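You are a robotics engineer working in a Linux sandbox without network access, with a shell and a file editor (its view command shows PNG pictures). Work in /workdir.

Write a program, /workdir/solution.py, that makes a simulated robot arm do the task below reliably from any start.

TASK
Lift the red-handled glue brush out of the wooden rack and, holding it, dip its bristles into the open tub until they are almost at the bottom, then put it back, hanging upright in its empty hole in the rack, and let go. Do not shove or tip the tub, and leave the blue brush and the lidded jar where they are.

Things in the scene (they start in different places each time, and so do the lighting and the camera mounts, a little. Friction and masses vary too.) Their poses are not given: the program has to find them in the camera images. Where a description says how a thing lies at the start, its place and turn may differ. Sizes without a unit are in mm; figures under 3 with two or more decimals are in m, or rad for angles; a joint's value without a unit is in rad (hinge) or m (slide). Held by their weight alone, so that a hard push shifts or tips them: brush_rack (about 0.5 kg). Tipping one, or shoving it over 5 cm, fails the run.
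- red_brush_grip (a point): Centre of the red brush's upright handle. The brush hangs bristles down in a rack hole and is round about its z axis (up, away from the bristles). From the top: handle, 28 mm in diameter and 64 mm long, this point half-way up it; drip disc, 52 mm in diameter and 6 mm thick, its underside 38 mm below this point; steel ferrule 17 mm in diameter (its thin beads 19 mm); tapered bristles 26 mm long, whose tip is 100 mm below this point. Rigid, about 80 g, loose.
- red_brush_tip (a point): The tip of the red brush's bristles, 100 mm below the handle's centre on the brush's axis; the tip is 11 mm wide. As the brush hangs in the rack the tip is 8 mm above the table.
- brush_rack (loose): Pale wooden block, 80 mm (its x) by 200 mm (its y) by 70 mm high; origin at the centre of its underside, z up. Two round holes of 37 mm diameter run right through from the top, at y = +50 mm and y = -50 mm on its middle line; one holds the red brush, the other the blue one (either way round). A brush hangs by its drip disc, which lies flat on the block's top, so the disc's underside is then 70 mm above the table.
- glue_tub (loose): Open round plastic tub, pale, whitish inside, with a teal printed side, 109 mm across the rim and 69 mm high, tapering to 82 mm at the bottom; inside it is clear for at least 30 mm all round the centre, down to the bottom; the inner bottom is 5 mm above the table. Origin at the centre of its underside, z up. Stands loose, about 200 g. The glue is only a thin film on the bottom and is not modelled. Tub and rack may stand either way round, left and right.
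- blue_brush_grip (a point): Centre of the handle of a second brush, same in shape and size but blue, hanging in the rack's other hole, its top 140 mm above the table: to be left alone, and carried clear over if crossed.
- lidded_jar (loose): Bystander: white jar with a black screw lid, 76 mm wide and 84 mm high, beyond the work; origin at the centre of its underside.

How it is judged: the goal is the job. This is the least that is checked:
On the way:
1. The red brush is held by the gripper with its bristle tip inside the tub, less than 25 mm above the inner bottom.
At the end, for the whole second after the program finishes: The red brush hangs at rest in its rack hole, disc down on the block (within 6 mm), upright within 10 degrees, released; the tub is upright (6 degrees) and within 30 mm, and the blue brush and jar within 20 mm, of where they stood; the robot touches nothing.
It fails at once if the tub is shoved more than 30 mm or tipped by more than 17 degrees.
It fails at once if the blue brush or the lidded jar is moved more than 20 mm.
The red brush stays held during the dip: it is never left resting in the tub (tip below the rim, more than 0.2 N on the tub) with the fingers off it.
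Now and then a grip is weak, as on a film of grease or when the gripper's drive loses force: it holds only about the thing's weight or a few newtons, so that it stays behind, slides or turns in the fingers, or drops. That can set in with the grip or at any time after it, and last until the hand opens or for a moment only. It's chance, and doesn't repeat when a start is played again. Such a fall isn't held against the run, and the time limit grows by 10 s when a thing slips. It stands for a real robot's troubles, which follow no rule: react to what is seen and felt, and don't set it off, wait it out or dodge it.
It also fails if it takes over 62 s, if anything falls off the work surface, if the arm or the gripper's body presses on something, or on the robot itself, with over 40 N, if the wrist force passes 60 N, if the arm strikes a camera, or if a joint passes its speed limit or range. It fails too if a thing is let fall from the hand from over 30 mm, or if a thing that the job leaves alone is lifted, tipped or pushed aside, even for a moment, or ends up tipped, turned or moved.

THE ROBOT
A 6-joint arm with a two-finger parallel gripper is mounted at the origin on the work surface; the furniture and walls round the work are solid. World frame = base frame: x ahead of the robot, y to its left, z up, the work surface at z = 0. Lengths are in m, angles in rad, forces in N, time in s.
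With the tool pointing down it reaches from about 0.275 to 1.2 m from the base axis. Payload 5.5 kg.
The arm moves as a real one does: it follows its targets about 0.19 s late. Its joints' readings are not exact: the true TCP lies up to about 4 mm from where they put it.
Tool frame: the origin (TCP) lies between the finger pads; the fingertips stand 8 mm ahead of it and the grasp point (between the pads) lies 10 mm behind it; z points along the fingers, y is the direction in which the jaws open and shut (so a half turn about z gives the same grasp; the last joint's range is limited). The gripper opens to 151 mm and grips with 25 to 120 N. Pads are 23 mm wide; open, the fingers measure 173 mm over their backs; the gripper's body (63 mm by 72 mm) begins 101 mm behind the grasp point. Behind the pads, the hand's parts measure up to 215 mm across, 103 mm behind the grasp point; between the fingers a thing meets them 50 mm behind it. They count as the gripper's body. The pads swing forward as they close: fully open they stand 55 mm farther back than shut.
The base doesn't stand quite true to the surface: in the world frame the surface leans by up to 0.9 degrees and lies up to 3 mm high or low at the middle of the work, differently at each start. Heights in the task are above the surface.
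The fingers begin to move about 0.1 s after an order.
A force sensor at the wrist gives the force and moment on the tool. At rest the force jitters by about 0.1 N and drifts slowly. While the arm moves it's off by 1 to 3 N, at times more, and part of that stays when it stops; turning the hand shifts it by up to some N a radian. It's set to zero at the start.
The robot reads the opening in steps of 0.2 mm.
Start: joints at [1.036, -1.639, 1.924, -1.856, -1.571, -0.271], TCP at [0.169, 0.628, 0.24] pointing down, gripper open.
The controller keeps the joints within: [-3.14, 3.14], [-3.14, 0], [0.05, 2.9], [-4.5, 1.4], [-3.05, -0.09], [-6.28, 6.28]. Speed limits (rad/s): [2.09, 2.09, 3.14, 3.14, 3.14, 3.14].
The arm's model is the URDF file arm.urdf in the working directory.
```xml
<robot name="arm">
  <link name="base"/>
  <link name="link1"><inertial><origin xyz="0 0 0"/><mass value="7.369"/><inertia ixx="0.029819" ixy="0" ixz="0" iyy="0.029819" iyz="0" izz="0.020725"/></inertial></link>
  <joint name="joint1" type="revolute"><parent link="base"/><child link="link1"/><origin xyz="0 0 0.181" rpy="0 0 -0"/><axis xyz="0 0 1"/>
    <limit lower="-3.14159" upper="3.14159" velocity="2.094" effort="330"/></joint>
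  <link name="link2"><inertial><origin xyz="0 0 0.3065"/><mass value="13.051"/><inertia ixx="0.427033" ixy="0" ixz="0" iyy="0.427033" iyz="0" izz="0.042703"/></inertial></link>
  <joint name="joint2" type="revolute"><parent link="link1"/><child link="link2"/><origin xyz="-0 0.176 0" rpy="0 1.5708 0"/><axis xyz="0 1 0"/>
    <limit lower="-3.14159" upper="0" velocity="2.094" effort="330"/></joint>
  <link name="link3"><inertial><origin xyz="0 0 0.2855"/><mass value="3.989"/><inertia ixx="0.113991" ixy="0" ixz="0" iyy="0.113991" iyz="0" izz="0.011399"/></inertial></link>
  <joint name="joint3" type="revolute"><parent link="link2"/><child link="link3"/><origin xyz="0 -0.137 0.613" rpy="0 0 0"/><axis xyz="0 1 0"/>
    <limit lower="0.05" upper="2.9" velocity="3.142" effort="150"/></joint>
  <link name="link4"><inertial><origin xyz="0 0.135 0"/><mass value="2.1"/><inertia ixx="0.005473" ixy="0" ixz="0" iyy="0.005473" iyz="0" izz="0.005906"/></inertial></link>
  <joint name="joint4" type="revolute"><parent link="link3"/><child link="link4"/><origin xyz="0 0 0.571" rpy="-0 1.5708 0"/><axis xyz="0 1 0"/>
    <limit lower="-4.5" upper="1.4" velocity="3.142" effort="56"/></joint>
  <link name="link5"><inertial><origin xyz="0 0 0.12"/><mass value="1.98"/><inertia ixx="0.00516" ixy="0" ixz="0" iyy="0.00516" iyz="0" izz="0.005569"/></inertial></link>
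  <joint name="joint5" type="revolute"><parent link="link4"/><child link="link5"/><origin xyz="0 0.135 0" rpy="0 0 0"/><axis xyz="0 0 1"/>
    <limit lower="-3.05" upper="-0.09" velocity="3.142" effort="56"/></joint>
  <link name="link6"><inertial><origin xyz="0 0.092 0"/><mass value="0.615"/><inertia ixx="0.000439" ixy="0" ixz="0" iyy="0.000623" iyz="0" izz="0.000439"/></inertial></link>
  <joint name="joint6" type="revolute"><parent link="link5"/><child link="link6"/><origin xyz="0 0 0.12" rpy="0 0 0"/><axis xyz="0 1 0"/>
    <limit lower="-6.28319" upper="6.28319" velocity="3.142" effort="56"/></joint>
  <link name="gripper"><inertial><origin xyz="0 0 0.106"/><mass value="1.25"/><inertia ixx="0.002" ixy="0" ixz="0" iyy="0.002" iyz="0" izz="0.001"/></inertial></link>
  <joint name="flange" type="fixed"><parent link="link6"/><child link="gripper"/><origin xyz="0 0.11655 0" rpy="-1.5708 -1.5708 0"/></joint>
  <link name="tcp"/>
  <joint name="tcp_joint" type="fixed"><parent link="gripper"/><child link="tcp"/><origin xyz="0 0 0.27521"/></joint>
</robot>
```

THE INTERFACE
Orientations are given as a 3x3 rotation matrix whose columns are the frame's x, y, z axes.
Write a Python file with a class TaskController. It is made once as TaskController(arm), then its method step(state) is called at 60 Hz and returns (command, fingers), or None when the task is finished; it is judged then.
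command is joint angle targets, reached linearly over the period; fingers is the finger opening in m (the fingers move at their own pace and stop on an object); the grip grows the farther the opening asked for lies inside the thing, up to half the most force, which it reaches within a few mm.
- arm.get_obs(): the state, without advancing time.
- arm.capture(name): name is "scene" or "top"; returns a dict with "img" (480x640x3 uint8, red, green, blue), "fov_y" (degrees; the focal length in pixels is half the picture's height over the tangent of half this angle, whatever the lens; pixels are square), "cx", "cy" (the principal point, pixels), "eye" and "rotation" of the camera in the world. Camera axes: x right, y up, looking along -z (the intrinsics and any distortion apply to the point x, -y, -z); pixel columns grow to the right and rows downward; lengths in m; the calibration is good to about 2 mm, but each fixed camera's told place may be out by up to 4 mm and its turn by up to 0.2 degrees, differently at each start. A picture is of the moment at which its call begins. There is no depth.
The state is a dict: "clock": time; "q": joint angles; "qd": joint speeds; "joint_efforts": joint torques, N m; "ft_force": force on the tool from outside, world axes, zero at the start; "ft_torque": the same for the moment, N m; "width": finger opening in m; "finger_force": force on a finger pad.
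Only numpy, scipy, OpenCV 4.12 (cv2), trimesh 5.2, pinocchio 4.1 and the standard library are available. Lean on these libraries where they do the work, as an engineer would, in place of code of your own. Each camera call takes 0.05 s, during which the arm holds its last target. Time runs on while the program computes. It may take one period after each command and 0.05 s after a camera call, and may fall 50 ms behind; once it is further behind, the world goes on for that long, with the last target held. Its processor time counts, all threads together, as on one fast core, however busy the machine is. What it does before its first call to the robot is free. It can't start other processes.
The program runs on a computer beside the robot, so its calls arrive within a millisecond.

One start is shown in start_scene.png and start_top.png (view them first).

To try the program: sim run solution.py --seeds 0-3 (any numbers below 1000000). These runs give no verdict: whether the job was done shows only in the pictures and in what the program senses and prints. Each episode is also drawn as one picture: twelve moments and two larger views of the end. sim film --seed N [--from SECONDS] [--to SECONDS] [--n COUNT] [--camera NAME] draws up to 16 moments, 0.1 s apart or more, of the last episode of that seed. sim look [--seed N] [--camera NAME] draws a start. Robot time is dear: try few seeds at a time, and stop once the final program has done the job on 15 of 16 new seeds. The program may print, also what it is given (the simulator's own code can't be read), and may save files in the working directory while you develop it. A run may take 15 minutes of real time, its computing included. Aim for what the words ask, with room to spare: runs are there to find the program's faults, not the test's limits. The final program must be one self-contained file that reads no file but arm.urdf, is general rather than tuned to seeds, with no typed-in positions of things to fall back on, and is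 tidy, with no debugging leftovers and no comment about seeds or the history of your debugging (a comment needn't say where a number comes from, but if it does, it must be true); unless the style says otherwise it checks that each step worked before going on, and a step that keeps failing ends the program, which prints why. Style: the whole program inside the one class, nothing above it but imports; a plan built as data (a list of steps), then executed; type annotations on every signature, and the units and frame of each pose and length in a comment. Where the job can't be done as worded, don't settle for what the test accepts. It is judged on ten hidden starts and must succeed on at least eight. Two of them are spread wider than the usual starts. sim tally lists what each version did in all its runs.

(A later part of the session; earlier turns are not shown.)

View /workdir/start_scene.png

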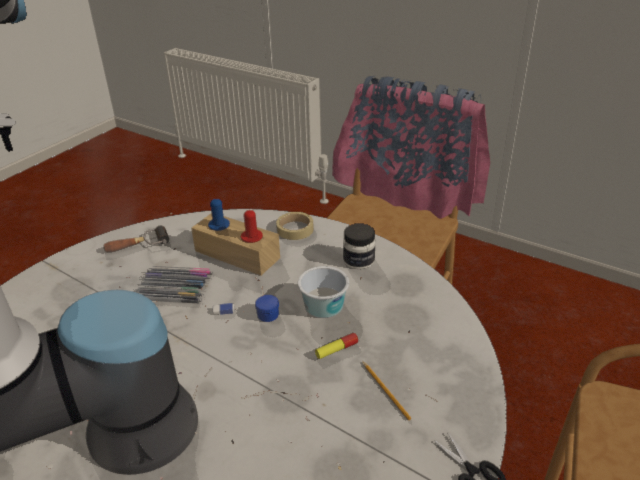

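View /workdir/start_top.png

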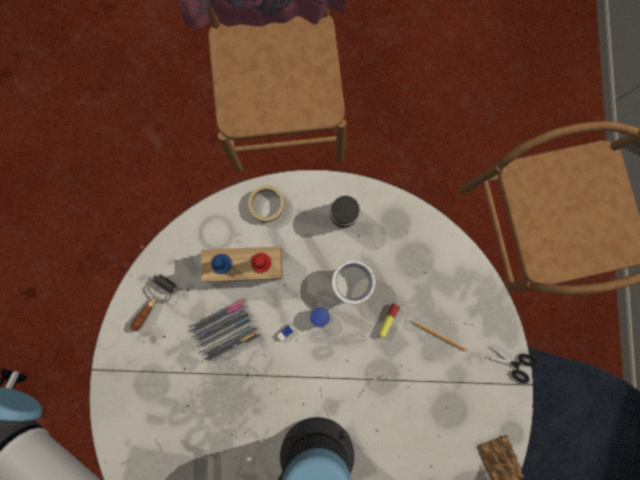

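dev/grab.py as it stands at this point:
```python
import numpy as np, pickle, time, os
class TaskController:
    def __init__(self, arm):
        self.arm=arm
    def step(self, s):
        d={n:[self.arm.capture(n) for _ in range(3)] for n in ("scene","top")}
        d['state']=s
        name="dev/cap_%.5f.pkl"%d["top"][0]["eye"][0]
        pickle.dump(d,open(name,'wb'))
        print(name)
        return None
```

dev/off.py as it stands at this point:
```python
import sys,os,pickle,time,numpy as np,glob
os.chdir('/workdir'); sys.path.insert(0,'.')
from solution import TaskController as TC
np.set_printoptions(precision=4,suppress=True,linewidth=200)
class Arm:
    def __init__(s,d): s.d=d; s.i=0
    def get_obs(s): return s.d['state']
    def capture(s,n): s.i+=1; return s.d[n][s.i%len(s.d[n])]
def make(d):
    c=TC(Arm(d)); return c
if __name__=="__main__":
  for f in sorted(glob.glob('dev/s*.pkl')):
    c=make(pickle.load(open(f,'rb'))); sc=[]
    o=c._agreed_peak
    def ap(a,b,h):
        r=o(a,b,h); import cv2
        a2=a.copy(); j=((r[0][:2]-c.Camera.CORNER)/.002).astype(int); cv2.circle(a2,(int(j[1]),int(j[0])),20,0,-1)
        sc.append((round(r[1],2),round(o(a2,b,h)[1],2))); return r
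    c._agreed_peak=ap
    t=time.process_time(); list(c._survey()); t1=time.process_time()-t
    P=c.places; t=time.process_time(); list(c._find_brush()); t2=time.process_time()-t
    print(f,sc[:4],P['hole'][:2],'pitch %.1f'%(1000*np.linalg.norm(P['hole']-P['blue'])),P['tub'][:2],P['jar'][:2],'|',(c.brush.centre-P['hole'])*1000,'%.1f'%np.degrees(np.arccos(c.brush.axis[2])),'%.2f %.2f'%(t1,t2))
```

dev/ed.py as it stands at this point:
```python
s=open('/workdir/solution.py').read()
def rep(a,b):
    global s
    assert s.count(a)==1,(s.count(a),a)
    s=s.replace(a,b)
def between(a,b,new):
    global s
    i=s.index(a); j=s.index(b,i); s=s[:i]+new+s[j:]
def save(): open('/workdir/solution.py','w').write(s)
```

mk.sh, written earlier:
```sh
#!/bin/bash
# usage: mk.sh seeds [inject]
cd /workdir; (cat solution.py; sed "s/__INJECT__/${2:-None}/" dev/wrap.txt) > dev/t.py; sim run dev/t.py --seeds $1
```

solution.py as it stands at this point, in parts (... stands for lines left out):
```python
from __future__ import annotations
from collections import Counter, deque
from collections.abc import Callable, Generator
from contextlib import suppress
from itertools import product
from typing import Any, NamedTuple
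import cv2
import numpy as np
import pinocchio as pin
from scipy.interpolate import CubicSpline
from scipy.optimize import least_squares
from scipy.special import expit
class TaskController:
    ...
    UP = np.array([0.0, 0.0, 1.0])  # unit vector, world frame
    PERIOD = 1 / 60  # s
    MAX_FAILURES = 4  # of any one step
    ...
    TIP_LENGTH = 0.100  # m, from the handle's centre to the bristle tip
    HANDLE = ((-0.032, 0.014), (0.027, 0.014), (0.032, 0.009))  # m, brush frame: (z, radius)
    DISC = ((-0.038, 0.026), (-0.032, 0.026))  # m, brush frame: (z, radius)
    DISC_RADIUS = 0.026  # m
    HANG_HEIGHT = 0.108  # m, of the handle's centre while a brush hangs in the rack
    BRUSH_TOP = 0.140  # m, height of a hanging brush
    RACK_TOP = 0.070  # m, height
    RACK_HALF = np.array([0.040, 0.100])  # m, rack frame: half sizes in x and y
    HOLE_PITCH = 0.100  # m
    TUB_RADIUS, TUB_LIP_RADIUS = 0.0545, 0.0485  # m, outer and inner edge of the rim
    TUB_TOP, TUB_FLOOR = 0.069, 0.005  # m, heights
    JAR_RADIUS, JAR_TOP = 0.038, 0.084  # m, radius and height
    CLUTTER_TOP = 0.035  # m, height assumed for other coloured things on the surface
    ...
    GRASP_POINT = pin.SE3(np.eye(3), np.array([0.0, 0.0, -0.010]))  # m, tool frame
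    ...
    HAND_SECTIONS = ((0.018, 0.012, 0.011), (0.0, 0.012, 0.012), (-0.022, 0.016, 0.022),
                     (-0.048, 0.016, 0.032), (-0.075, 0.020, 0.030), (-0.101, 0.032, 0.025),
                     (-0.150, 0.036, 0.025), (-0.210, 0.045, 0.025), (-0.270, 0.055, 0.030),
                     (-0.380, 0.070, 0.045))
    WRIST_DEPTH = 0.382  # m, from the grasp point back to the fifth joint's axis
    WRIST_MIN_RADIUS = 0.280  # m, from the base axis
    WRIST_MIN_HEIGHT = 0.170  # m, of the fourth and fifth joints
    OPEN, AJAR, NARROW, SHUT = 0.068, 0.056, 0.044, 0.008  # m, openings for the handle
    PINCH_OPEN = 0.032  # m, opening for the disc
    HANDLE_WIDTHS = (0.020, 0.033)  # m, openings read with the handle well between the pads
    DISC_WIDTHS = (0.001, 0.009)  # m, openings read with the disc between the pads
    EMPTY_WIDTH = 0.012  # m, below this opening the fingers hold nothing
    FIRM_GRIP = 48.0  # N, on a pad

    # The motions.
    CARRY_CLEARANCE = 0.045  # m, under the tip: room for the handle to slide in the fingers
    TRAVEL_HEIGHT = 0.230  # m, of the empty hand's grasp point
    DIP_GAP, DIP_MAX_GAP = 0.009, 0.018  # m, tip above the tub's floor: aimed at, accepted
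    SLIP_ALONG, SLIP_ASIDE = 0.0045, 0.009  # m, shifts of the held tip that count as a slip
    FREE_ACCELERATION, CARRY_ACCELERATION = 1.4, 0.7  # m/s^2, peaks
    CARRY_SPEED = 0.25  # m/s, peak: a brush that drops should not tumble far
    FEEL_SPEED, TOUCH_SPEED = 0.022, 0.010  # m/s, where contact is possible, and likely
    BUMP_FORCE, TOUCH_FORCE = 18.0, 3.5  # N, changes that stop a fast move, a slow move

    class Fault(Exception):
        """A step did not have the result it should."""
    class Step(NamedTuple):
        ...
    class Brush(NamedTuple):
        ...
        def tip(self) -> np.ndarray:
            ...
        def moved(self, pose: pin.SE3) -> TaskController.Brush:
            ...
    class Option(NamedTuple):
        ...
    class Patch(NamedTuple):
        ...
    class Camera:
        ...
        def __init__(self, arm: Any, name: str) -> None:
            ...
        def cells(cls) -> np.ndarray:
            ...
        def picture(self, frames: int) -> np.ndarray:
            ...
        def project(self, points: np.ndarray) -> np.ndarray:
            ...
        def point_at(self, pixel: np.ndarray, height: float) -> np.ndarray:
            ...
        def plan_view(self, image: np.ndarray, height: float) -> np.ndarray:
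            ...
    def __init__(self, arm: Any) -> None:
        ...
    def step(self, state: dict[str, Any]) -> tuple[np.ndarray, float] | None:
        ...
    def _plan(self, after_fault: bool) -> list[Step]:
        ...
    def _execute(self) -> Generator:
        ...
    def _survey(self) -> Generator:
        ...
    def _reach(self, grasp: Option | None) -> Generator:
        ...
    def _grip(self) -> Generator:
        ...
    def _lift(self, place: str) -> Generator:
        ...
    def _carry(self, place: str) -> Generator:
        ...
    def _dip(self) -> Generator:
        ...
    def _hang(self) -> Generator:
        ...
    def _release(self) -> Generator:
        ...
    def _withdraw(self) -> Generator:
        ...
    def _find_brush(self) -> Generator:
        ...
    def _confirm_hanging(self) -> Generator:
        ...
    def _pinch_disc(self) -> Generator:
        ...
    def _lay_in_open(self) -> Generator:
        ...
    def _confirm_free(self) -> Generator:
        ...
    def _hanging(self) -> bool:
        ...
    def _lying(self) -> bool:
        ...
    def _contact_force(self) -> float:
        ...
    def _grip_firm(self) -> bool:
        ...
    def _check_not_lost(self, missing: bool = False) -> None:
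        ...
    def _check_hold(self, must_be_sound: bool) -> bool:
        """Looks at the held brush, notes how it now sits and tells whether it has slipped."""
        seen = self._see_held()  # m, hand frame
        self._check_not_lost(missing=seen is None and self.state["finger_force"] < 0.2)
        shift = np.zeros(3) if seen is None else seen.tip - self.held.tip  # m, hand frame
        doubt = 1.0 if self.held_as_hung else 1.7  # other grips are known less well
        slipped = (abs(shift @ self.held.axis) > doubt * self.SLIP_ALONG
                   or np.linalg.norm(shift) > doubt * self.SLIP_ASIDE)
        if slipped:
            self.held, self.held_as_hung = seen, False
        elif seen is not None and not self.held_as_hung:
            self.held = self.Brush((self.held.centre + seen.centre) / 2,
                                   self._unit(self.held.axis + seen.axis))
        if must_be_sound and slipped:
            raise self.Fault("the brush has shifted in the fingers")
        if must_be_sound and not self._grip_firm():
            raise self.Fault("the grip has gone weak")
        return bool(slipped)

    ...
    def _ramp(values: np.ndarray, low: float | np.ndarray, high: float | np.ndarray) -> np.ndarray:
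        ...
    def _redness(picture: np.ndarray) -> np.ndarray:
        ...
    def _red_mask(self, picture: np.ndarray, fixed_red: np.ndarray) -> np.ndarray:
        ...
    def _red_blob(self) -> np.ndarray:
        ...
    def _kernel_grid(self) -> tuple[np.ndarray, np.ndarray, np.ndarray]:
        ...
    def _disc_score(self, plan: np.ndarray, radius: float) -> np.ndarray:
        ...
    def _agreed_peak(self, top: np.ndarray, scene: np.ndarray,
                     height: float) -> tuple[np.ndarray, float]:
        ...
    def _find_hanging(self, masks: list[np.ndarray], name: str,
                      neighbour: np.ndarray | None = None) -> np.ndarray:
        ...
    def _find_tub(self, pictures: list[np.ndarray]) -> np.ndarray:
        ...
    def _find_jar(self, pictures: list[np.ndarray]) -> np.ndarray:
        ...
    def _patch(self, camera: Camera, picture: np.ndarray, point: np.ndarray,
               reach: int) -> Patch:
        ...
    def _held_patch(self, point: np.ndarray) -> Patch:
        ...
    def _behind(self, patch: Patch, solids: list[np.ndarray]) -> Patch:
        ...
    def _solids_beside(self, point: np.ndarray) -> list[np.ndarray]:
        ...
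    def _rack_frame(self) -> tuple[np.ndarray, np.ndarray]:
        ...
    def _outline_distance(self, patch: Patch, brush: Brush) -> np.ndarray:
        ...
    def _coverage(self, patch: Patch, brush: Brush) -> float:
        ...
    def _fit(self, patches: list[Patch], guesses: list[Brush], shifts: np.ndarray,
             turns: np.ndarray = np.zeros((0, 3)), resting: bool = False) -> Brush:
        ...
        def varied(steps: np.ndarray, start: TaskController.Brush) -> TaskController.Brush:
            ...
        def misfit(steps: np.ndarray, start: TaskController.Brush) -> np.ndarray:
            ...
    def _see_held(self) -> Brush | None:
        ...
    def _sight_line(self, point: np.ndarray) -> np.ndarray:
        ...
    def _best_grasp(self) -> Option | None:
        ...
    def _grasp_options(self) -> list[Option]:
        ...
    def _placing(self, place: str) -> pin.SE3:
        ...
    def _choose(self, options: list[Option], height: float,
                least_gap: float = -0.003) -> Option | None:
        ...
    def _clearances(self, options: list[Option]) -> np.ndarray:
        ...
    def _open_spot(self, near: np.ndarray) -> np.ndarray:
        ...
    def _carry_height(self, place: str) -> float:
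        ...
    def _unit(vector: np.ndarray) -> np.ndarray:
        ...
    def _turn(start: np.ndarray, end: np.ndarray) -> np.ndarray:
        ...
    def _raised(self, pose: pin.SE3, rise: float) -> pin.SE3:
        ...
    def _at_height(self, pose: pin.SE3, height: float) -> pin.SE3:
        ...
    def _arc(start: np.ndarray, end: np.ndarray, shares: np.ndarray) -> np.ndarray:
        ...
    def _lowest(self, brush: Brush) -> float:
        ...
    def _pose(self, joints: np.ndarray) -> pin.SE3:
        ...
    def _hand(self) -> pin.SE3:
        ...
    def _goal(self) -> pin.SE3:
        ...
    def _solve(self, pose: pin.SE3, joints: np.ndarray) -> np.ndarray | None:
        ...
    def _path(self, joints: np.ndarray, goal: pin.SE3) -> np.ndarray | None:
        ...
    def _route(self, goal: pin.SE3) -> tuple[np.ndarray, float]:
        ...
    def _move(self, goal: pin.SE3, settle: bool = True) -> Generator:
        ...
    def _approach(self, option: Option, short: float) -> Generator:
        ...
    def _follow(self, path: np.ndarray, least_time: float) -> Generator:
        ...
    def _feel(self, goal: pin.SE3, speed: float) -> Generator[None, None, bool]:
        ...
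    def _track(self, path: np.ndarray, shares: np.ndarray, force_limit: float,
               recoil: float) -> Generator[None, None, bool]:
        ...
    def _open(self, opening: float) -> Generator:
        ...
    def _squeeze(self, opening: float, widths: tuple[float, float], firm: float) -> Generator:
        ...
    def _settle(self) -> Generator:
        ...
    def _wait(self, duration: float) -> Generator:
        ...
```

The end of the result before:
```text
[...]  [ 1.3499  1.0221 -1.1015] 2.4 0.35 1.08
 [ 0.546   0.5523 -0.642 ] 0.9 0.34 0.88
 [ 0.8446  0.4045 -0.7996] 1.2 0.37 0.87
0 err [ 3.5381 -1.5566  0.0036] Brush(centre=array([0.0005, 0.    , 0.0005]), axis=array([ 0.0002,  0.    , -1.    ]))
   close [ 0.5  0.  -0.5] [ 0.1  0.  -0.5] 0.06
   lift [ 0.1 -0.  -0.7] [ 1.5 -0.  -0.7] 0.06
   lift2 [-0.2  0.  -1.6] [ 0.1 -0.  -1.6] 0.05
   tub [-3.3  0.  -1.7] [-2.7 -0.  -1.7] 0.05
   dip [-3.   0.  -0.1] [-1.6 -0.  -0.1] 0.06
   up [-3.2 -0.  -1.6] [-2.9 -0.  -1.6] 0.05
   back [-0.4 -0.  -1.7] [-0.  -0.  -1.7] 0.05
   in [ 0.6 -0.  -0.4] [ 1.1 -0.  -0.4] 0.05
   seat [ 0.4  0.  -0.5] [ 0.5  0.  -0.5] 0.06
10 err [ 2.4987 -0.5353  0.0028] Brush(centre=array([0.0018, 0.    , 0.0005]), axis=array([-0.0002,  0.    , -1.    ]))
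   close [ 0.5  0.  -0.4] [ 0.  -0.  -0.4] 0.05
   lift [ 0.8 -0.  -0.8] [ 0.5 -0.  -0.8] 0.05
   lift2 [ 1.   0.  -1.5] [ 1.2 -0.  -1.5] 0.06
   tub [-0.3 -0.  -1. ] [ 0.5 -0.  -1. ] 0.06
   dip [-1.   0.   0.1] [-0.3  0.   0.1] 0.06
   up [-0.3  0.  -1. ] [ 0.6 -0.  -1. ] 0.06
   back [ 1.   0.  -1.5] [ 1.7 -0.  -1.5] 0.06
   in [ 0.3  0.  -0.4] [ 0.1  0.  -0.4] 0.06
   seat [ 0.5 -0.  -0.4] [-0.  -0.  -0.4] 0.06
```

```bash
cd /workdir; md5sum solution.py; sim run solution.py --seeds 100-107
```

```text
eeef594bd2387d0253e25b4d49284120  solution.py
seed 100: ran (26.36 s, 0.51 s of it while the program computed)
  peaks (forces smoothed over 0.04 s; joint_speed as a share of its limit): {'wrist_N': 9.96, 'joint_speed': 0.67}
  printed:
    25.1 s: the brush has been dipped and hangs in its hole
seed 101: ran (29.78 s, 0.52 s of it while the program computed)
  peaks (forces smoothed over 0.04 s; joint_speed as a share of its limit): {'wrist_N': 8.78, 'joint_speed': 0.69}
  printed:
    28.5 s: the brush has been dipped and hangs in its hole
seed 102: ran (25.78 s, 0.6 s of it while the program computed)
  peaks (forces smoothed over 0.04 s; joint_speed as a share of its limit): {'wrist_N': 9.32, 'joint_speed': 0.68}
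  printed:
    24.5 s: the brush has been dipped and hangs in its hole
seed 103: ran (28.34 s, 0.66 s of it while the program computed)
  peaks (forces smoothed over 0.04 s; joint_speed as a share of its limit): {'wrist_N': 10.61, 'joint_speed': 0.7}
  printed:
    27.0 s: the brush has been dipped and hangs in its hole
seed 104: ran (28.59 s, 0.47 s of it while the program computed)
  peaks (forces smoothed over 0.04 s; joint_speed as a share of its limit): {'wrist_N': 10.98, 'joint_speed': 0.65}
  printed:
    27.3 s: the brush has been dipped and hangs in its hole
seed 105: ran (27.97 s, 0.42 s of it while the program computed)
  peaks (forces smoothed over 0.04 s; joint_speed as a share of its limit): {'wrist_N': 10.77, 'joint_speed': 0.65}
  printed:
    26.7 s: the brush has been dipped and hangs in its hole
seed 106: ran (30.15 s, 0.58 s of it while the program computed)
  peaks (forces smoothed over 0.04 s; joint_speed as a share of its limit): {'wrist_N': 7.93, 'joint_speed': 0.7}
  printed:
    28.9 s: the brush has been dipped and hangs in its hole
seed 107: ran (29.35 s, 0.53 s of it while the program computed)
  peaks (forces smoothed over 0.04 s; joint_speed as a share of its limit): {'wrist_N': 9.5, 'joint_speed': 0.67}
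  printed:
    6.0 s: the grip was weak (2 N)
    28.1 s: the brush has been dipped and hangs in its hole
seed 100 drawn, picture: /workdir/pics/film_48_100.png
seed 101 drawn, picture: /workdir/pics/film_48_101.png
seed 102 drawn, picture: /workdir/pics/film_48_102.png
seed 103 drawn, picture: /workdir/pics/film_48_103.png
seed 104 drawn, picture: /workdir/pics/film_48_104.png
seed 105 drawn, picture: /workdir/pics/film_48_105.png
seed 106 drawn, picture: /workdir/pics/film_48_106.png
seed 107 drawn, picture: /workdir/pics/film_48_107.png
8 run
```

```bash
cd /workdir; sim run solution.py --seeds 108-115 | grep -v drawn; sim tally | tail -2; python3 - <<'E'
import cv2,glob,numpy as np
T=[]
for k in range(100,116):
    im=cv2.imread(sorted(glob.glob(f'pics/film_*_{k}.png'))[-1]); c=im[820:1030,770:1070].copy(); cv2.putText(c,str(k),(3,18),0,.6,(0,255,0),2); T.append(c)
cv2.imwrite('dev/m.png',np.vstack([np.hstack(T[i:i+4]) for i in range(0,16,4)]))
E
```

View /workdir/dev/m.png

```text
seed 108: ran (29.62 s, 0.51 s of it while the program computed)
  peaks (forces smoothed over 0.04 s; joint_speed as a share of its limit): {'wrist_N': 10.3, 'joint_speed': 0.67}
  printed:
    28.3 s: the brush has been dipped and hangs in its hole
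seed 109: ran (26.0 s, 0.43 s of it while the program computed)
  peaks (forces smoothed over 0.04 s; joint_speed as a share of its limit): {'wrist_N': 10.41, 'joint_speed': 0.69}
  printed:
    24.7 s: the brush has been dipped and hangs in its hole
seed 110: ran (27.91 s, 0.51 s of it while the program computed)
  peaks (forces smoothed over 0.04 s; joint_speed as a share of its limit): {'wrist_N': 10.73, 'joint_speed': 0.69}
  printed:
    26.6 s: the brush has been dipped and hangs in its hole
seed 111: ran (26.32 s, 0.52 s of it while the program computed)
  peaks (forces smoothed over 0.04 s; joint_speed as a share of its limit): {'wrist_N': 9.28, 'joint_speed': 0.68}
  printed:
    25.0 s: the brush has been dipped and hangs in its hole
seed 112: ran (29.39 s, 0.49 s of it while the program computed)
  peaks (forces smoothed over 0.04 s; joint_speed as a share of its limit): {'wrist_N': 9.47, 'joint_speed': 0.65}
  printed:
    28.1 s: the brush has been dipped and hangs in its hole
seed 113: ran (25.92 s, 0.55 s of it while the program computed)
  peaks (forces smoothed over 0.04 s; joint_speed as a share of its limit): {'wrist_N': 10.73, 'joint_speed': 0.67}
  printed:
    24.6 s: the brush has been dipped and hangs in its hole
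seed 114: ran (29.75 s, 0.53 s of it while the program computed)
  peaks (forces smoothed over 0.04 s; joint_speed as a share of its limit): {'wrist_N': 8.69, 'joint_speed': 0.71}
  printed:
    28.4 s: the brush has been dipped and hangs in its hole
seed 115: ran (30.62 s, 0.58 s of it while the program computed)
  peaks (forces smoothed over 0.04 s; joint_speed as a share of its limit): {'wrist_N': 8.88, 'joint_speed': 0.7}
  printed:
    29.3 s: the brush has been dipped and hangs in its hole
8 run
version 18, dev/t.py: 1 runs, on seeds 6; peak wrist force 9 N, highest fall 84 mm, largest shift of a thing to be left alone 6 mm
version 19, solution.py as it stands: 16 runs, on seeds 100-115; peak wrist force 11 N, highest fall 0 mm, largest shift of a thing to be left alone 0 mm
```

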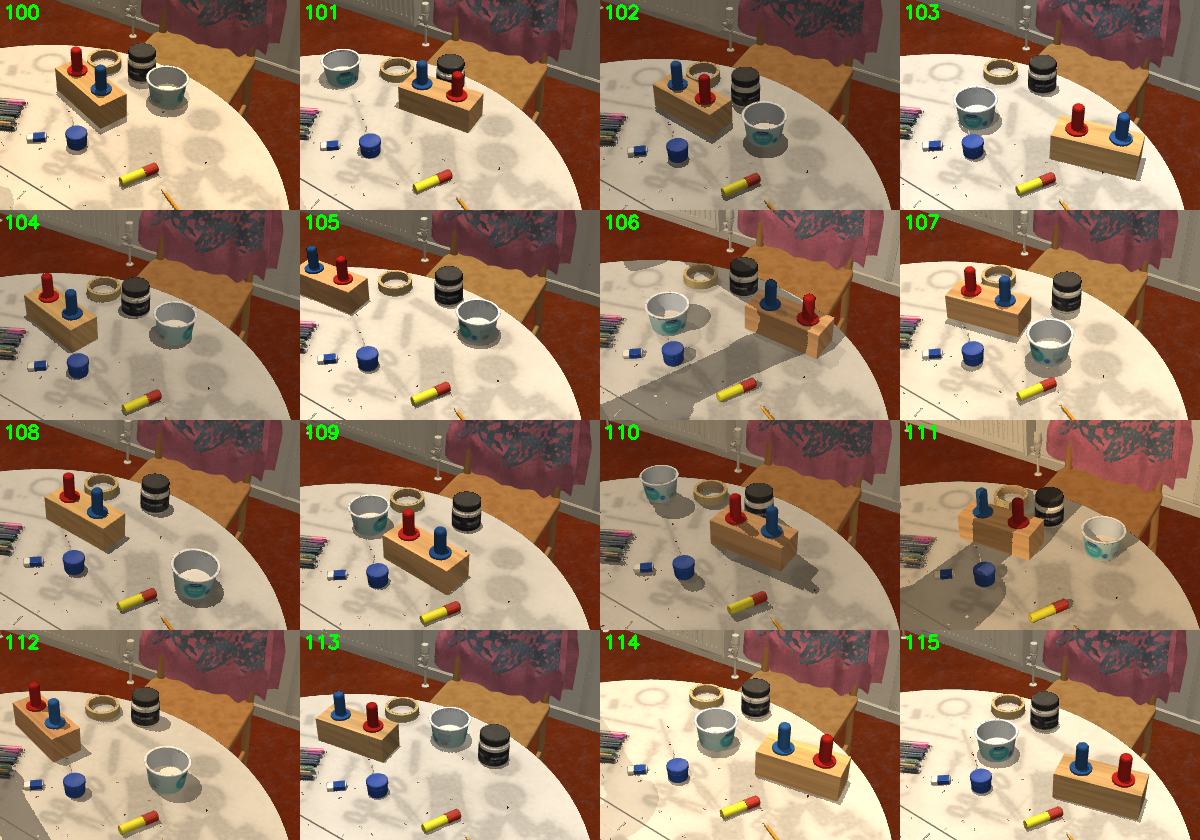

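```bash
cd /workdir; python3 - <<'E'
import cv2,glob,numpy as np
T=[]
for k in range(100,116):
    im=cv2.imread(sorted(glob.glob(f'pics/film_*_{k}.png'))[-1]); c=cv2.resize(im[225+40:225+175,300+60:300+240],None,fx=1.7,fy=1.7,interpolation=cv2.INTER_CUBIC); cv2.putText(c,str(k),(3,18),0,.6,(0,255,0),2); T.append(c)
cv2.imwrite('dev/m.png',np.vstack([np.hstack(T[i:i+4]) for i in range(0,16,4)]))
E
for k in 106 110 111; do f=$(sim run dev/grab.py --seeds $k | grep -o "dev/cap_.*pkl"); mv $f dev/s$k.pkl; done; OMP_NUM_THREADS=1 python3 dev/off.py | grep -E "s1[01][0-9]"
```

View /workdir/dev/m.png

```text
dev/s106.pkl [(0.88, 0.0), (0.84, 0.0), (1.61, 0.13), (0.62, 0.16)] [ 0.5691 -0.2394] pitch 101.4 [0.44  0.076] [ 0.664 -0.002] | [-0.1641 -0.0504 -0.2429] 0.8 0.28 0.92
dev/s110.pkl [(0.9, 0.01), (0.89, 0.0), (1.33, 0.13), (0.58, 0.05)] [ 0.5115 -0.0463] pitch 99.8 [0.574 0.25 ] [ 0.626 -0.04 ] | [-0.1975 -0.0488 -0.1571] 1.1 0.27 0.84
dev/s111.pkl [(0.86, 0.01), (0.88, 0.0), (1.51, 0.11), (0.66, 0.04)] [ 0.5014 -0.0027] pitch 99.4 [ 0.592 -0.186] [ 0.626 -0.008] | [ 0.0472  0.1177 -0.3038] 0.4 0.34 0.84
```

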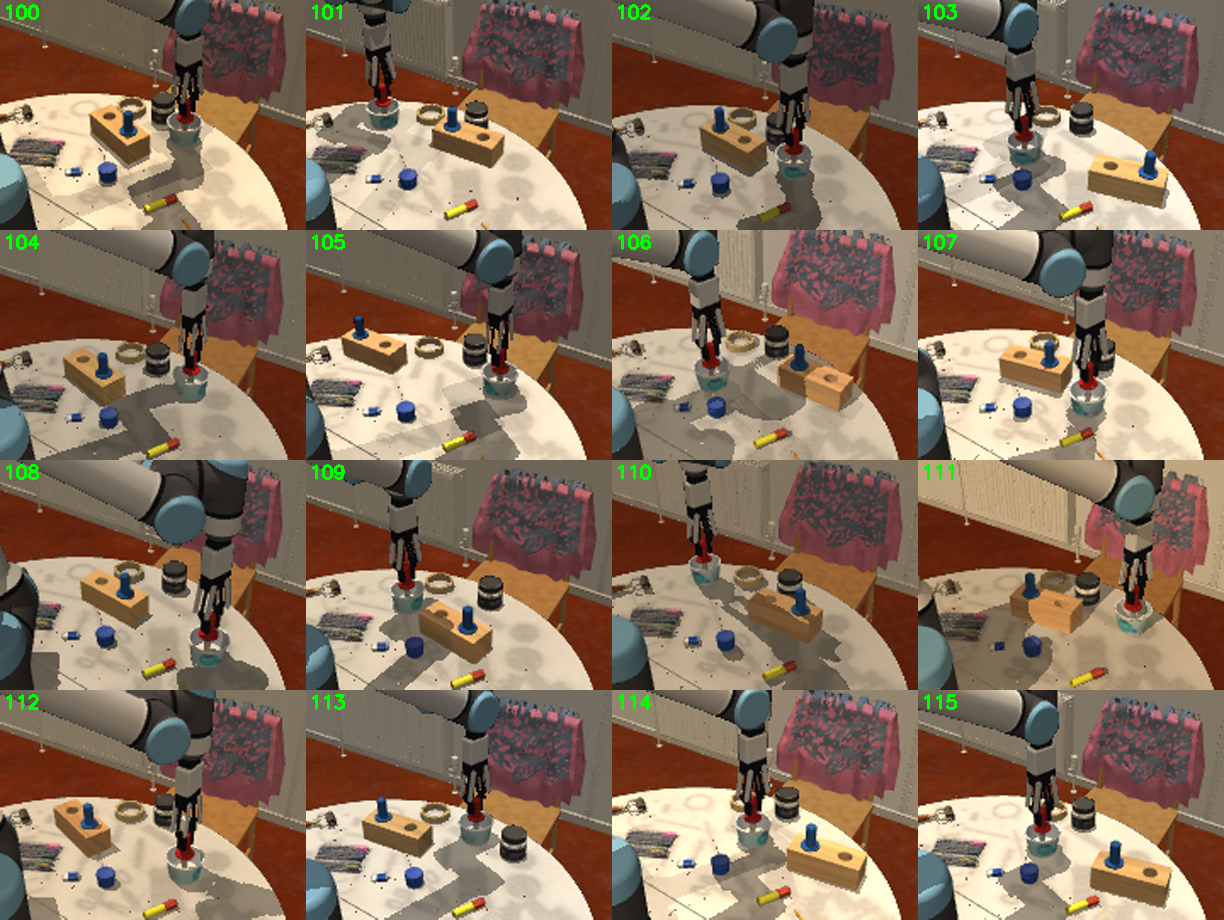

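```bash
cd /workdir; dev/mk.sh 9 "('carry it to the tub',1,1.6,0.031,0.8)"| cut -c1-150; python3 - <<'E'
import ast,re
src=open('solution.py').read(); t=ast.parse(src)
print([type(n).__name__ for n in t.body if not isinstance(n,(ast.Import,ast.ImportFrom))])
for n in ast.walk(t):
    if isinstance(n,ast.Lambda): print('lambda',n.lineno)
    if isinstance(n,ast.FunctionDef) and (n.returns is None or any(a.annotation is None for a in n.args.args if a.arg not in('self','cls'))): print('unannotated',n.name)
names=set(re.findall(r'def (_\w+)',src))|set(re.findall(r'\b[A-Z][A-Z_]{3,}\b',src))
print('unused',[n for n in names if len(re.findall(r'\b'+n+r'\b',src))<2], len(src.splitlines()), re.findall(r'(?i)seed|debug',src))
E
md5sum solution.py; sim tally | cut -c1-190
```

```text
seed 9: stopped at 62.00 s: out of time (62.0 s, 1.54 s of it while the program computed)
  peaks (forces smoothed over 0.04 s; joint_speed as a share of its limit): {'wrist_N': 10.04, 'joint_speed': 0.7}
  printed:
      0.1-  0.1 find the things    p[169.5 627.5 250. ] w150.8 f0 F0 brush [ 582.7 -205.7  108. ] axis [  0.   0. 100.] {'hole': array([ 582.7, -205.7
      0.1-  4.9 reach for the brus p[ 582.7 -205.6  108.2] w68.0 f0 F5  feel:False,0.2
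      4.9-  6.0 grip the handle    p[ 587.2 -207.   108.5] w24.9 f59 F10 err [ 4.2 -1.1  0. ] held [ 0.1 -0.   0.5] [  -0.    0. -100.] z [   0.1   -0
      6.0-  7.7 lift the brush out p[ 586.9 -206.8  285.1] w24.9 f60 F7  see:[ 0.9 -0.  -0.8]
    INJECT 9.3417
      7.7- 10.4 carry it to the tu p[456.4 123.1 285.5] w11.4 f0 F2 
    10.4 s: 'carry it to the tub' failed: the brush slipped out of the fingers
     10.4- 12.4 withdraw           p[174.  626.1 250. ] w8.0 f0 F4 
     12.4- 12.7 find the brush     p[173.6 626.3 250. ] w8.0 f0 F0 brush [582.4 104.7  18.5] axis [-67.2  71.8 -18.2]
     12.7- 20.0 pinch the fallen b p[602.8  83.5  52.5] w2.5 f46 F12  feel:True,4.2
     20.0- 26.4 lay it in the open p[558.  243.9  53.5] w30.1 f0 F10  feel:True,12.0
     26.4- 29.7 withdraw           p[173.9 626.3 250. ] w32.0 f0 F5 
     29.7- 29.9 find the brush     p[173.6 626.3 250. ] w32.0 f0 F0 brush [585.6 261.6  17.6] axis [ 89.7  38.8 -21. ]
     29.9- 30.5 confirm that its h p[173.6 626.4 250. ] w32.0 f0 F0 
     30.5- 36.2 reach for the brus p[587.1 262.2  25.5] w56.1 f0 F4  feel:False,0.1
     36.2- 37.1 grip the handle    p[587.2 262.3  25.7] w23.0 f61 F6 err [ 4.2 -1.1  0. ] held [5.3 0.  6.4] [ 76.6   0.  -64.3] z [-72.4 -31.3 -61.4]
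     37.1- 39.4 lift the brush out p[587.2 262.3 284.8] w22.8 f61 F5  see:[-9.9 -0.   1.5]
    39.4 s: 'lift the brush out' failed: the brush has shifted in the fingers
     39.4- 40.0 lift it clear      p[587.2 262.3 293.1] w22.8 f61 F2  see:[-0.9  0.   0.6]
     40.0- 44.0 carry it to the ra p[ 580.2 -212.   293.5] w22.8 f61 F3  see:[11.7 -0.   4. ]
     44.0- 50.7 lower it into its  p[ 577.9 -218.   112. ] w22.8 f61 F12  see:[6.3 0.  2.9] feel:False,0.1 feel:True,5.8 see:[ 2.3 -0.   1.7]
     50.7- 51.1 let go             p[ 578.  -218.   112.5] w55.2 f0 F1 
     51.1- 55.3 withdraw           p[174.1 626.2 250. ] w56.1 f0 F6 
     55.3- 55.5 find the brush     p[173.7 626.4 250. ] w56.1 f0 F1 brush [ 584.3 -205.2  107.6] axis [  1.    0.4 100. ]
     55.5- 56.3 confirm that it ha p[173.6 626.3 250. ] w56.1 f0 F0 
     56.3- 60.7 reach for the brus p[ 584.3 -205.2  107.8] w68.0 f0 F5  feel:False,0.2
     60.7- 61.8 grip the handle    p[ 585.3 -205.6  108.1] w24.9 f59 F11 err [ 4.7 -1.3  0. ] held [0.2 0.  0.5] [  -0.    0. -100.] z [   0.1   -0.1 
     61.8- 62.0 lift the brush out p[ 585.2 -205.5  108.1] w24.9 f59 F7 
seed 9 drawn, picture: /workdir/pics/film_60_9.png
1 run
['ClassDef']
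unused ['WARP_INVERSE_MAP', 'MORPH_ELLIPSE', 'INTER_LINEAR'] 1045 []
eeef594bd2387d0253e25b4d49284120  solution.py
versions 1-8: 26 runs
version 9, dev/t.py: 6 runs, on seeds 20-25; peak wrist force 11 N, highest fall 0 mm, largest shift of a thing to be left alone 0 mm
version 10, dev/t.py: 1 runs, on seeds 8; peak wrist force 8 N, highest fall 2 mm, largest shift of a thing to be left alone 0 mm
version 11, dev/t.py: 1 runs, on seeds 11; peak wrist force 10 N, highest fall 89 mm, largest shift of a thing to be left alone 2 mm
version 12, dev/t.py: 1 runs, on seeds 9; peak wrist force 35 N, highest fall 140 mm, largest shift of a thing to be left alone 2 mm
version 13, dev/t.py: 1 runs, on seeds 9; peak wrist force 14 N, highest fall 139 mm, largest shift of a thing to be left alone 2 mm
version 14, dev/t.py: 1 runs, on seeds 9; peak wrist force 10 N, highest fall 154 mm, largest shift of a thing to be left alone 2 mm
version 15, dev/t.py: 1 runs, on seeds 6; peak wrist force 11 N, highest fall 0 mm, largest shift of a thing to be left alone 0 mm
version 16, dev/t.py: 1 runs, on seeds 6; peak wrist force 9 N, highest fall 64 mm, largest shift of a thing to be left alone 0 mm
version 17, dev/t.py: 3 runs, on seeds 1,21-22; peak wrist force 12 N, highest fall 0 mm, largest shift of a thing to be left alone 0 mm
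version 18, dev/t.py: 1 runs, on seeds 6; peak wrist force 9 N, highest fall 84 mm, largest shift of a thing to be left alone 6 mm
version 19, solution.py as it stands: 16 runs, on seeds 100-115; peak wrist force 11 N, highest fall 0 mm, largest shift of a thing to be left alone 0 mm
version 20, dev/t.py: 1 runs, on seeds 9; peak wrist force 10 N, highest fall 140 mm, largest shift of a thing to be left alone 2 mm
```

```bash
cd /workdir; python3 - <<'E'
import sys; sys.path.insert(0,'dev')
from ed import *
rep("    FREE_ACCELERATION,","    SLIP_FAR = 0.020  # m, a shift of the held tip for which any grip is taken anew\n    FREE_ACCELERATION,")
rep('''        if slipped:
            self.held, self.held_as_hung = seen, False
''','''        unsound = slipped if self.held_as_hung else np.linalg.norm(shift) > self.SLIP_FAR
        if slipped:
            self.held, self.held_as_hung = seen, False
''')
rep("        if must_be_sound and slipped:\n","        if must_be_sound and unsound:\n")
save()
E
dev/mk.sh 9 "('carry it to the tub',1,1.6,0.031,0.8)"| cut -c1-150
```

```text
seed 9: ran (63.21 s, 1.62 s of it while the program computed)
  peaks (forces smoothed over 0.04 s; joint_speed as a share of its limit): {'wrist_N': 9.91, 'joint_speed': 0.7}
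  printed:
      0.1-  0.1 find the things    p[169.5 627.5 250. ] w150.8 f0 F0 brush [ 582.7 -205.7  108. ] axis [  0.   0. 100.] {'hole': array([ 582.7, -205.7
      0.1-  4.9 reach for the brus p[ 582.7 -205.6  108.2] w68.0 f0 F5  feel:False,0.2
      4.9-  6.0 grip the handle    p[ 587.2 -207.   108.5] w24.9 f59 F10 err [ 4.2 -1.1  0. ] held [ 0.1 -0.   0.5] [  -0.    0. -100.] z [   0.1   -0
      6.0-  7.7 lift the brush out p[ 586.9 -206.8  285.1] w24.9 f60 F7  see:[ 0.9 -0.  -0.8]
    INJECT 9.3417
      7.7- 10.4 carry it to the tu p[456.4 123.1 285.5] w11.4 f0 F2 
    10.4 s: 'carry it to the tub' failed: the brush slipped out of the fingers
     10.4- 12.4 withdraw           p[174.  626.1 250. ] w8.0 f0 F4 
     12.4- 12.7 find the brush     p[173.6 626.3 250. ] w8.0 f0 F0 brush [582.4 104.7  18.5] axis [-67.2  71.8 -18.2]
     12.7- 20.0 pinch the fallen b p[602.8  83.5  52.5] w2.5 f46 F12  feel:True,4.2
     20.0- 26.4 lay it in the open p[558.  243.9  53.5] w30.1 f0 F10  feel:True,12.0
     26.4- 29.6 withdraw           p[173.9 626.3 250. ] w32.0 f0 F5 
     29.6- 29.9 find the brush     p[173.6 626.3 250. ] w32.0 f0 F1 brush [586.  261.7  17.4] axis [ 90.   38.5 -20.5]
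     29.9- 30.5 confirm that its h p[173.6 626.4 250. ] w32.0 f0 F0 
     30.5- 36.2 reach for the brus p[587.4 262.4  25.3] w56.1 f0 F4  feel:False,0.1
     36.2- 37.2 grip the handle    p[587.5 262.4  25.6] w23.0 f61 F6 err [ 4.2 -1.1  0. ] held [5.3 0.  6.4] [ 76.6   0.  -64.3] z [-72.3 -30.9 -61.8]
     37.2- 39.4 lift the brush out p[587.5 262.4 284.8] w23.0 f60 F5  see:[-9.8  0.   1.5]
     39.4- 42.5 carry it to the tu p[447.2 125.2 285.3] w22.8 f61 F3  see:[12.2 -0.   4.6]
     42.5- 45.5 dip it             p[446.5 120.2 119.2] w22.8 f61 F3  feel:False,0.2 see:[5.9 0.  2.5]
     45.5- 47.2 lift it clear      p[446.6 120.1 289.1] w22.8 f61 F3  see:[ 3.1 -0.   1.1]
     47.2- 50.3 carry it to the ra p[ 580.8 -220.4  289.5] w23.0 f61 F3  see:[ 0.7 -0.  -0.4]
     50.3- 56.4 lower it into its  p[ 581.  -220.1  112.6] w22.8 f60 F10  see:[-0.5 -0.  -0.6] feel:False,0.1 feel:True,8.2 see:[-0.6 -0.   0. ]
     56.4- 56.7 let go             p[ 581. -220.  113.] w55.2 f0 F2 
     56.7- 60.9 withdraw           p[174.1 626.2 250. ] w56.1 f0 F5 
     60.9- 61.1 find the brush     p[173.7 626.3 250. ] w56.1 f0 F0 brush [ 585.4 -206.   107.3] axis [  2.1   1.5 100. ]
     61.1- 61.8 confirm that it ha p[173.6 626.4 250. ] w56.1 f0 F0 
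    61.8 s: the brush has been dipped and hangs in its hole
    key 0.42050
seed 9 drawn, picture: /workdir/pics/film_61_9.png
1 run
```

```bash
cd /workdir; (sim run solution.py --seeds 200-207; sim run solution.py --seeds 208-215) | grep -vE "drawn|printed"; sim tally | tail -1; python3 - <<'E'
import cv2,glob,numpy as np
T=[]
for k in range(200,216):
    im=cv2.imread(sorted(glob.glob(f'pics/film_*_{k}.png'))[-1]); a=cv2.resize(im[265:400,375:525],(210,189)); b=cv2.resize(im[820:1030,750:1070],(288,189)); c=np.hstack([a,b]); cv2.putText(c,str(k),(3,18),0,.6,(0,255,0),2); T.append(c)
T+=[T[0]*0]*2
cv2.imwrite('dev/m.png',np.vstack([np.hstack(T[i:i+3]) for i in range(0,18,3)]))
E
```

View /workdir/dev/m.png

```text
seed 200: ran (27.87 s, 0.53 s of it while the program computed)
  peaks (forces smoothed over 0.04 s; joint_speed as a share of its limit): {'wrist_N': 10.52, 'joint_speed': 0.67}
    26.6 s: the brush has been dipped and hangs in its hole
seed 201: ran (31.98 s, 0.62 s of it while the program computed)
  peaks (forces smoothed over 0.04 s; joint_speed as a share of its limit): {'wrist_N': 10.11, 'joint_speed': 0.64}
    5.8 s: the grip was weak (2 N)
    30.7 s: the brush has been dipped and hangs in its hole
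seed 202: ran (26.51 s, 0.54 s of it while the program computed)
  peaks (forces smoothed over 0.04 s; joint_speed as a share of its limit): {'wrist_N': 9.66, 'joint_speed': 0.68}
    25.2 s: the brush has been dipped and hangs in its hole
seed 203: ran (27.5 s, 0.53 s of it while the program computed)
  peaks (forces smoothed over 0.04 s; joint_speed as a share of its limit): {'wrist_N': 9.21, 'joint_speed': 0.67}
    26.2 s: the brush has been dipped and hangs in its hole
seed 204: ran (29.95 s, 0.58 s of it while the program computed)
  peaks (forces smoothed over 0.04 s; joint_speed as a share of its limit): {'wrist_N': 9.39, 'joint_speed': 0.63}
    28.6 s: the brush has been dipped and hangs in its hole
seed 205: ran (29.0 s, 0.62 s of it while the program computed)
  peaks (forces smoothed over 0.04 s; joint_speed as a share of its limit): {'wrist_N': 9.15, 'joint_speed': 0.68}
    27.7 s: the brush has been dipped and hangs in its hole
seed 206: ran (31.07 s, 0.71 s of it while the program computed)
  peaks (forces smoothed over 0.04 s; joint_speed as a share of its limit): {'wrist_N': 9.12, 'joint_speed': 0.65}
    29.8 s: the brush has been dipped and hangs in its hole
seed 207: ran (25.47 s, 0.41 s of it while the program computed)
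  peaks (forces smoothed over 0.04 s; joint_speed as a share of its limit): {'wrist_N': 10.01, 'joint_speed': 0.68}
    24.2 s: the brush has been dipped and hangs in its hole
8 run
seed 208: ran (42.68 s, 0.94 s of it while the program computed)
  peaks (forces smoothed over 0.04 s; joint_speed as a share of its limit): {'wrist_N': 10.63, 'joint_speed': 0.67}
    6.8 s: 'lift the brush out' failed: the grip has gone weak
    41.4 s: the brush has been dipped and hangs in its hole
seed 209: ran (29.22 s, 0.47 s of it while the program computed)
  peaks (forces smoothed over 0.04 s; joint_speed as a share of its limit): {'wrist_N': 10.51, 'joint_speed': 0.69}
    27.9 s: the brush has been dipped and hangs in its hole
seed 210: ran (31.65 s, 0.58 s of it while the program computed)
  peaks (forces smoothed over 0.04 s; joint_speed as a share of its limit): {'wrist_N': 11.79, 'joint_speed': 0.7}
    6.5 s: the grip was weak (6 N)
    30.4 s: the brush has been dipped and hangs in its hole
seed 211: ran (25.57 s, 0.54 s of it while the program computed)
  peaks (forces smoothed over 0.04 s; joint_speed as a share of its limit): {'wrist_N': 10.83, 'joint_speed': 0.68}
    24.3 s: the brush has been dipped and hangs in its hole
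seed 212: ran (27.6 s, 0.63 s of it while the program computed)
  peaks (forces smoothed over 0.04 s; joint_speed as a share of its limit): {'wrist_N': 9.86, 'joint_speed': 0.7}
    26.3 s: the brush has been dipped and hangs in its hole
seed 213: ran (28.96 s, 0.47 s of it while the program computed)
  peaks (forces smoothed over 0.04 s; joint_speed as a share of its limit): {'wrist_N': 9.65, 'joint_speed': 0.7}
    27.7 s: the brush has been dipped and hangs in its hole
seed 214: ran (30.53 s, 0.68 s of it while the program computed)
  peaks (forces smoothed over 0.04 s; joint_speed as a share of its limit): {'wrist_N': 8.91, 'joint_speed': 0.64}
    29.2 s: the brush has been dipped and hangs in its hole
seed 215: ran (27.52 s, 0.63 s of it while the program computed)
  peaks (forces smoothed over 0.04 s; joint_speed as a share of its limit): {'wrist_N': 9.5, 'joint_speed': 0.67}
    26.2 s: the brush has been dipped and hangs in its hole
8 run
version 22, solution.py as it stands: 16 runs, on seeds 200-215; peak wrist force 12 N, highest fall 0 mm, largest shift of a thing to be left alone 0 mm
```

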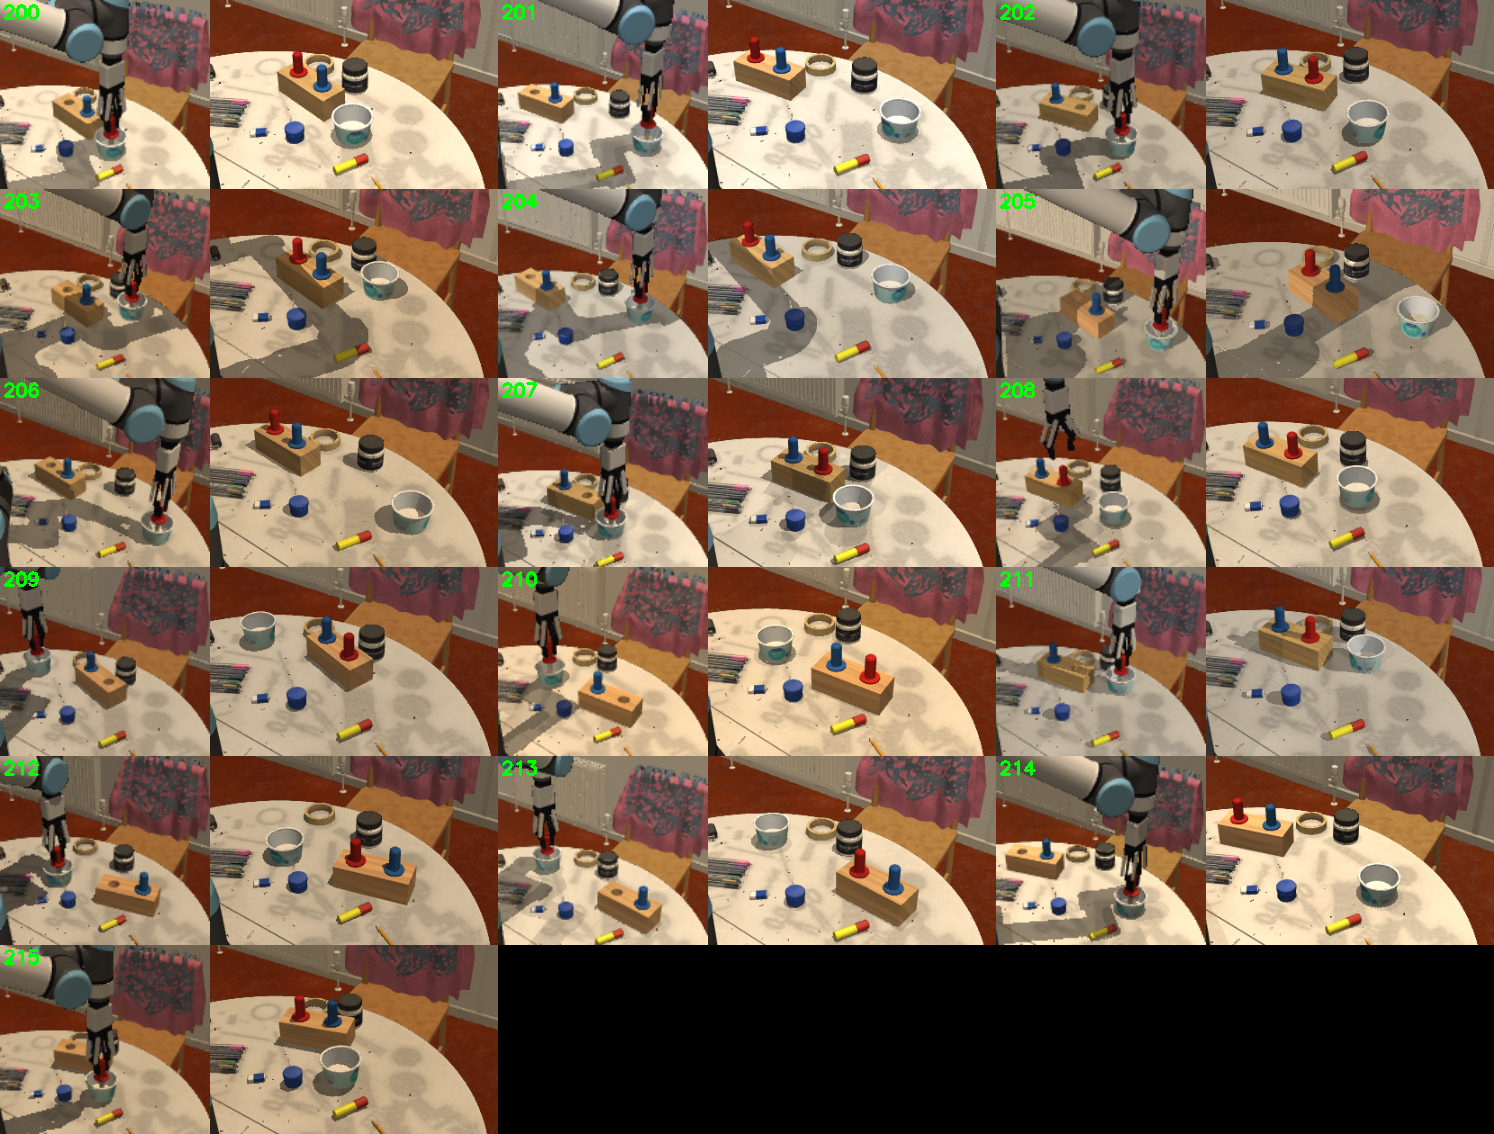

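```bash
cd /workdir; sim film --seed 208 --from 25 --to 31 --n 8
```

```text
picture: /workdir/pics/part_1_208.png
```

View /workdir/pics/part_1_208.png

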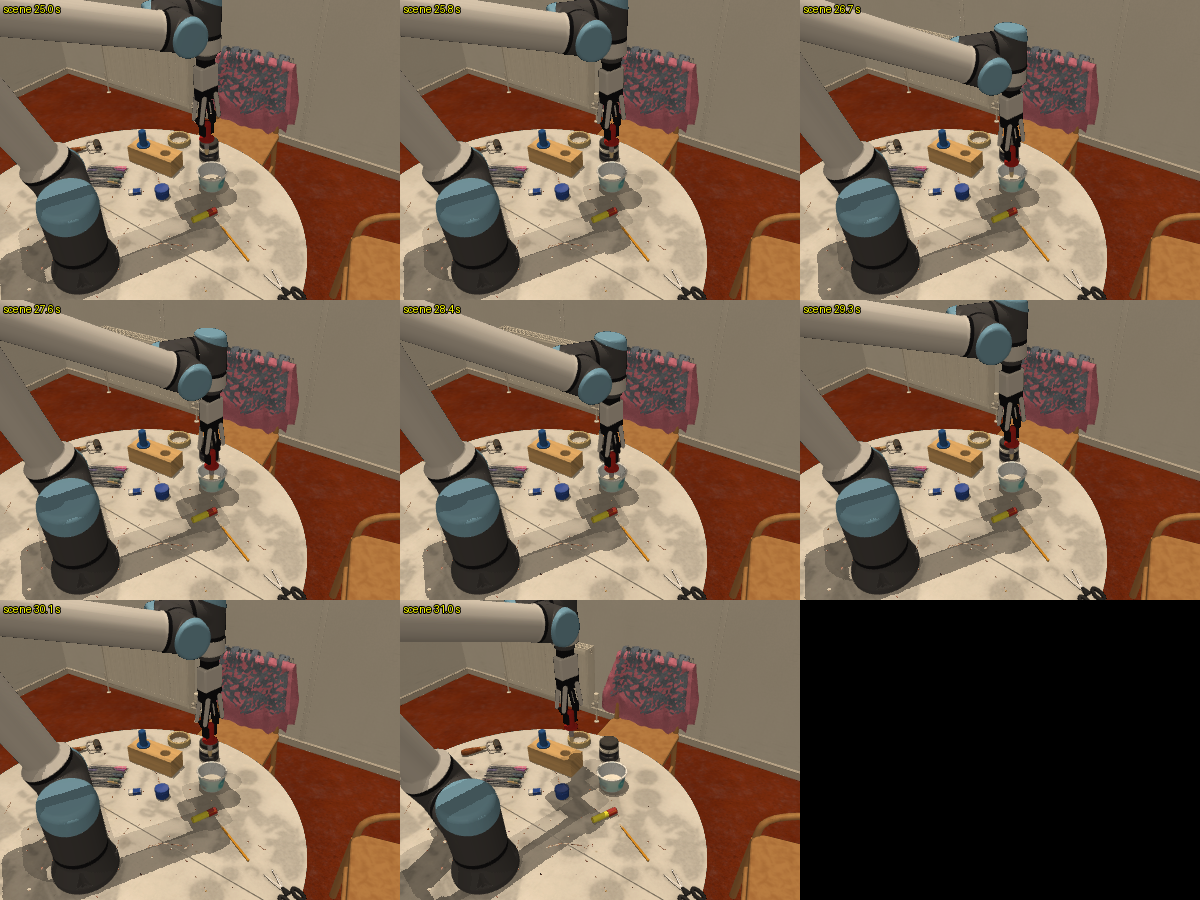

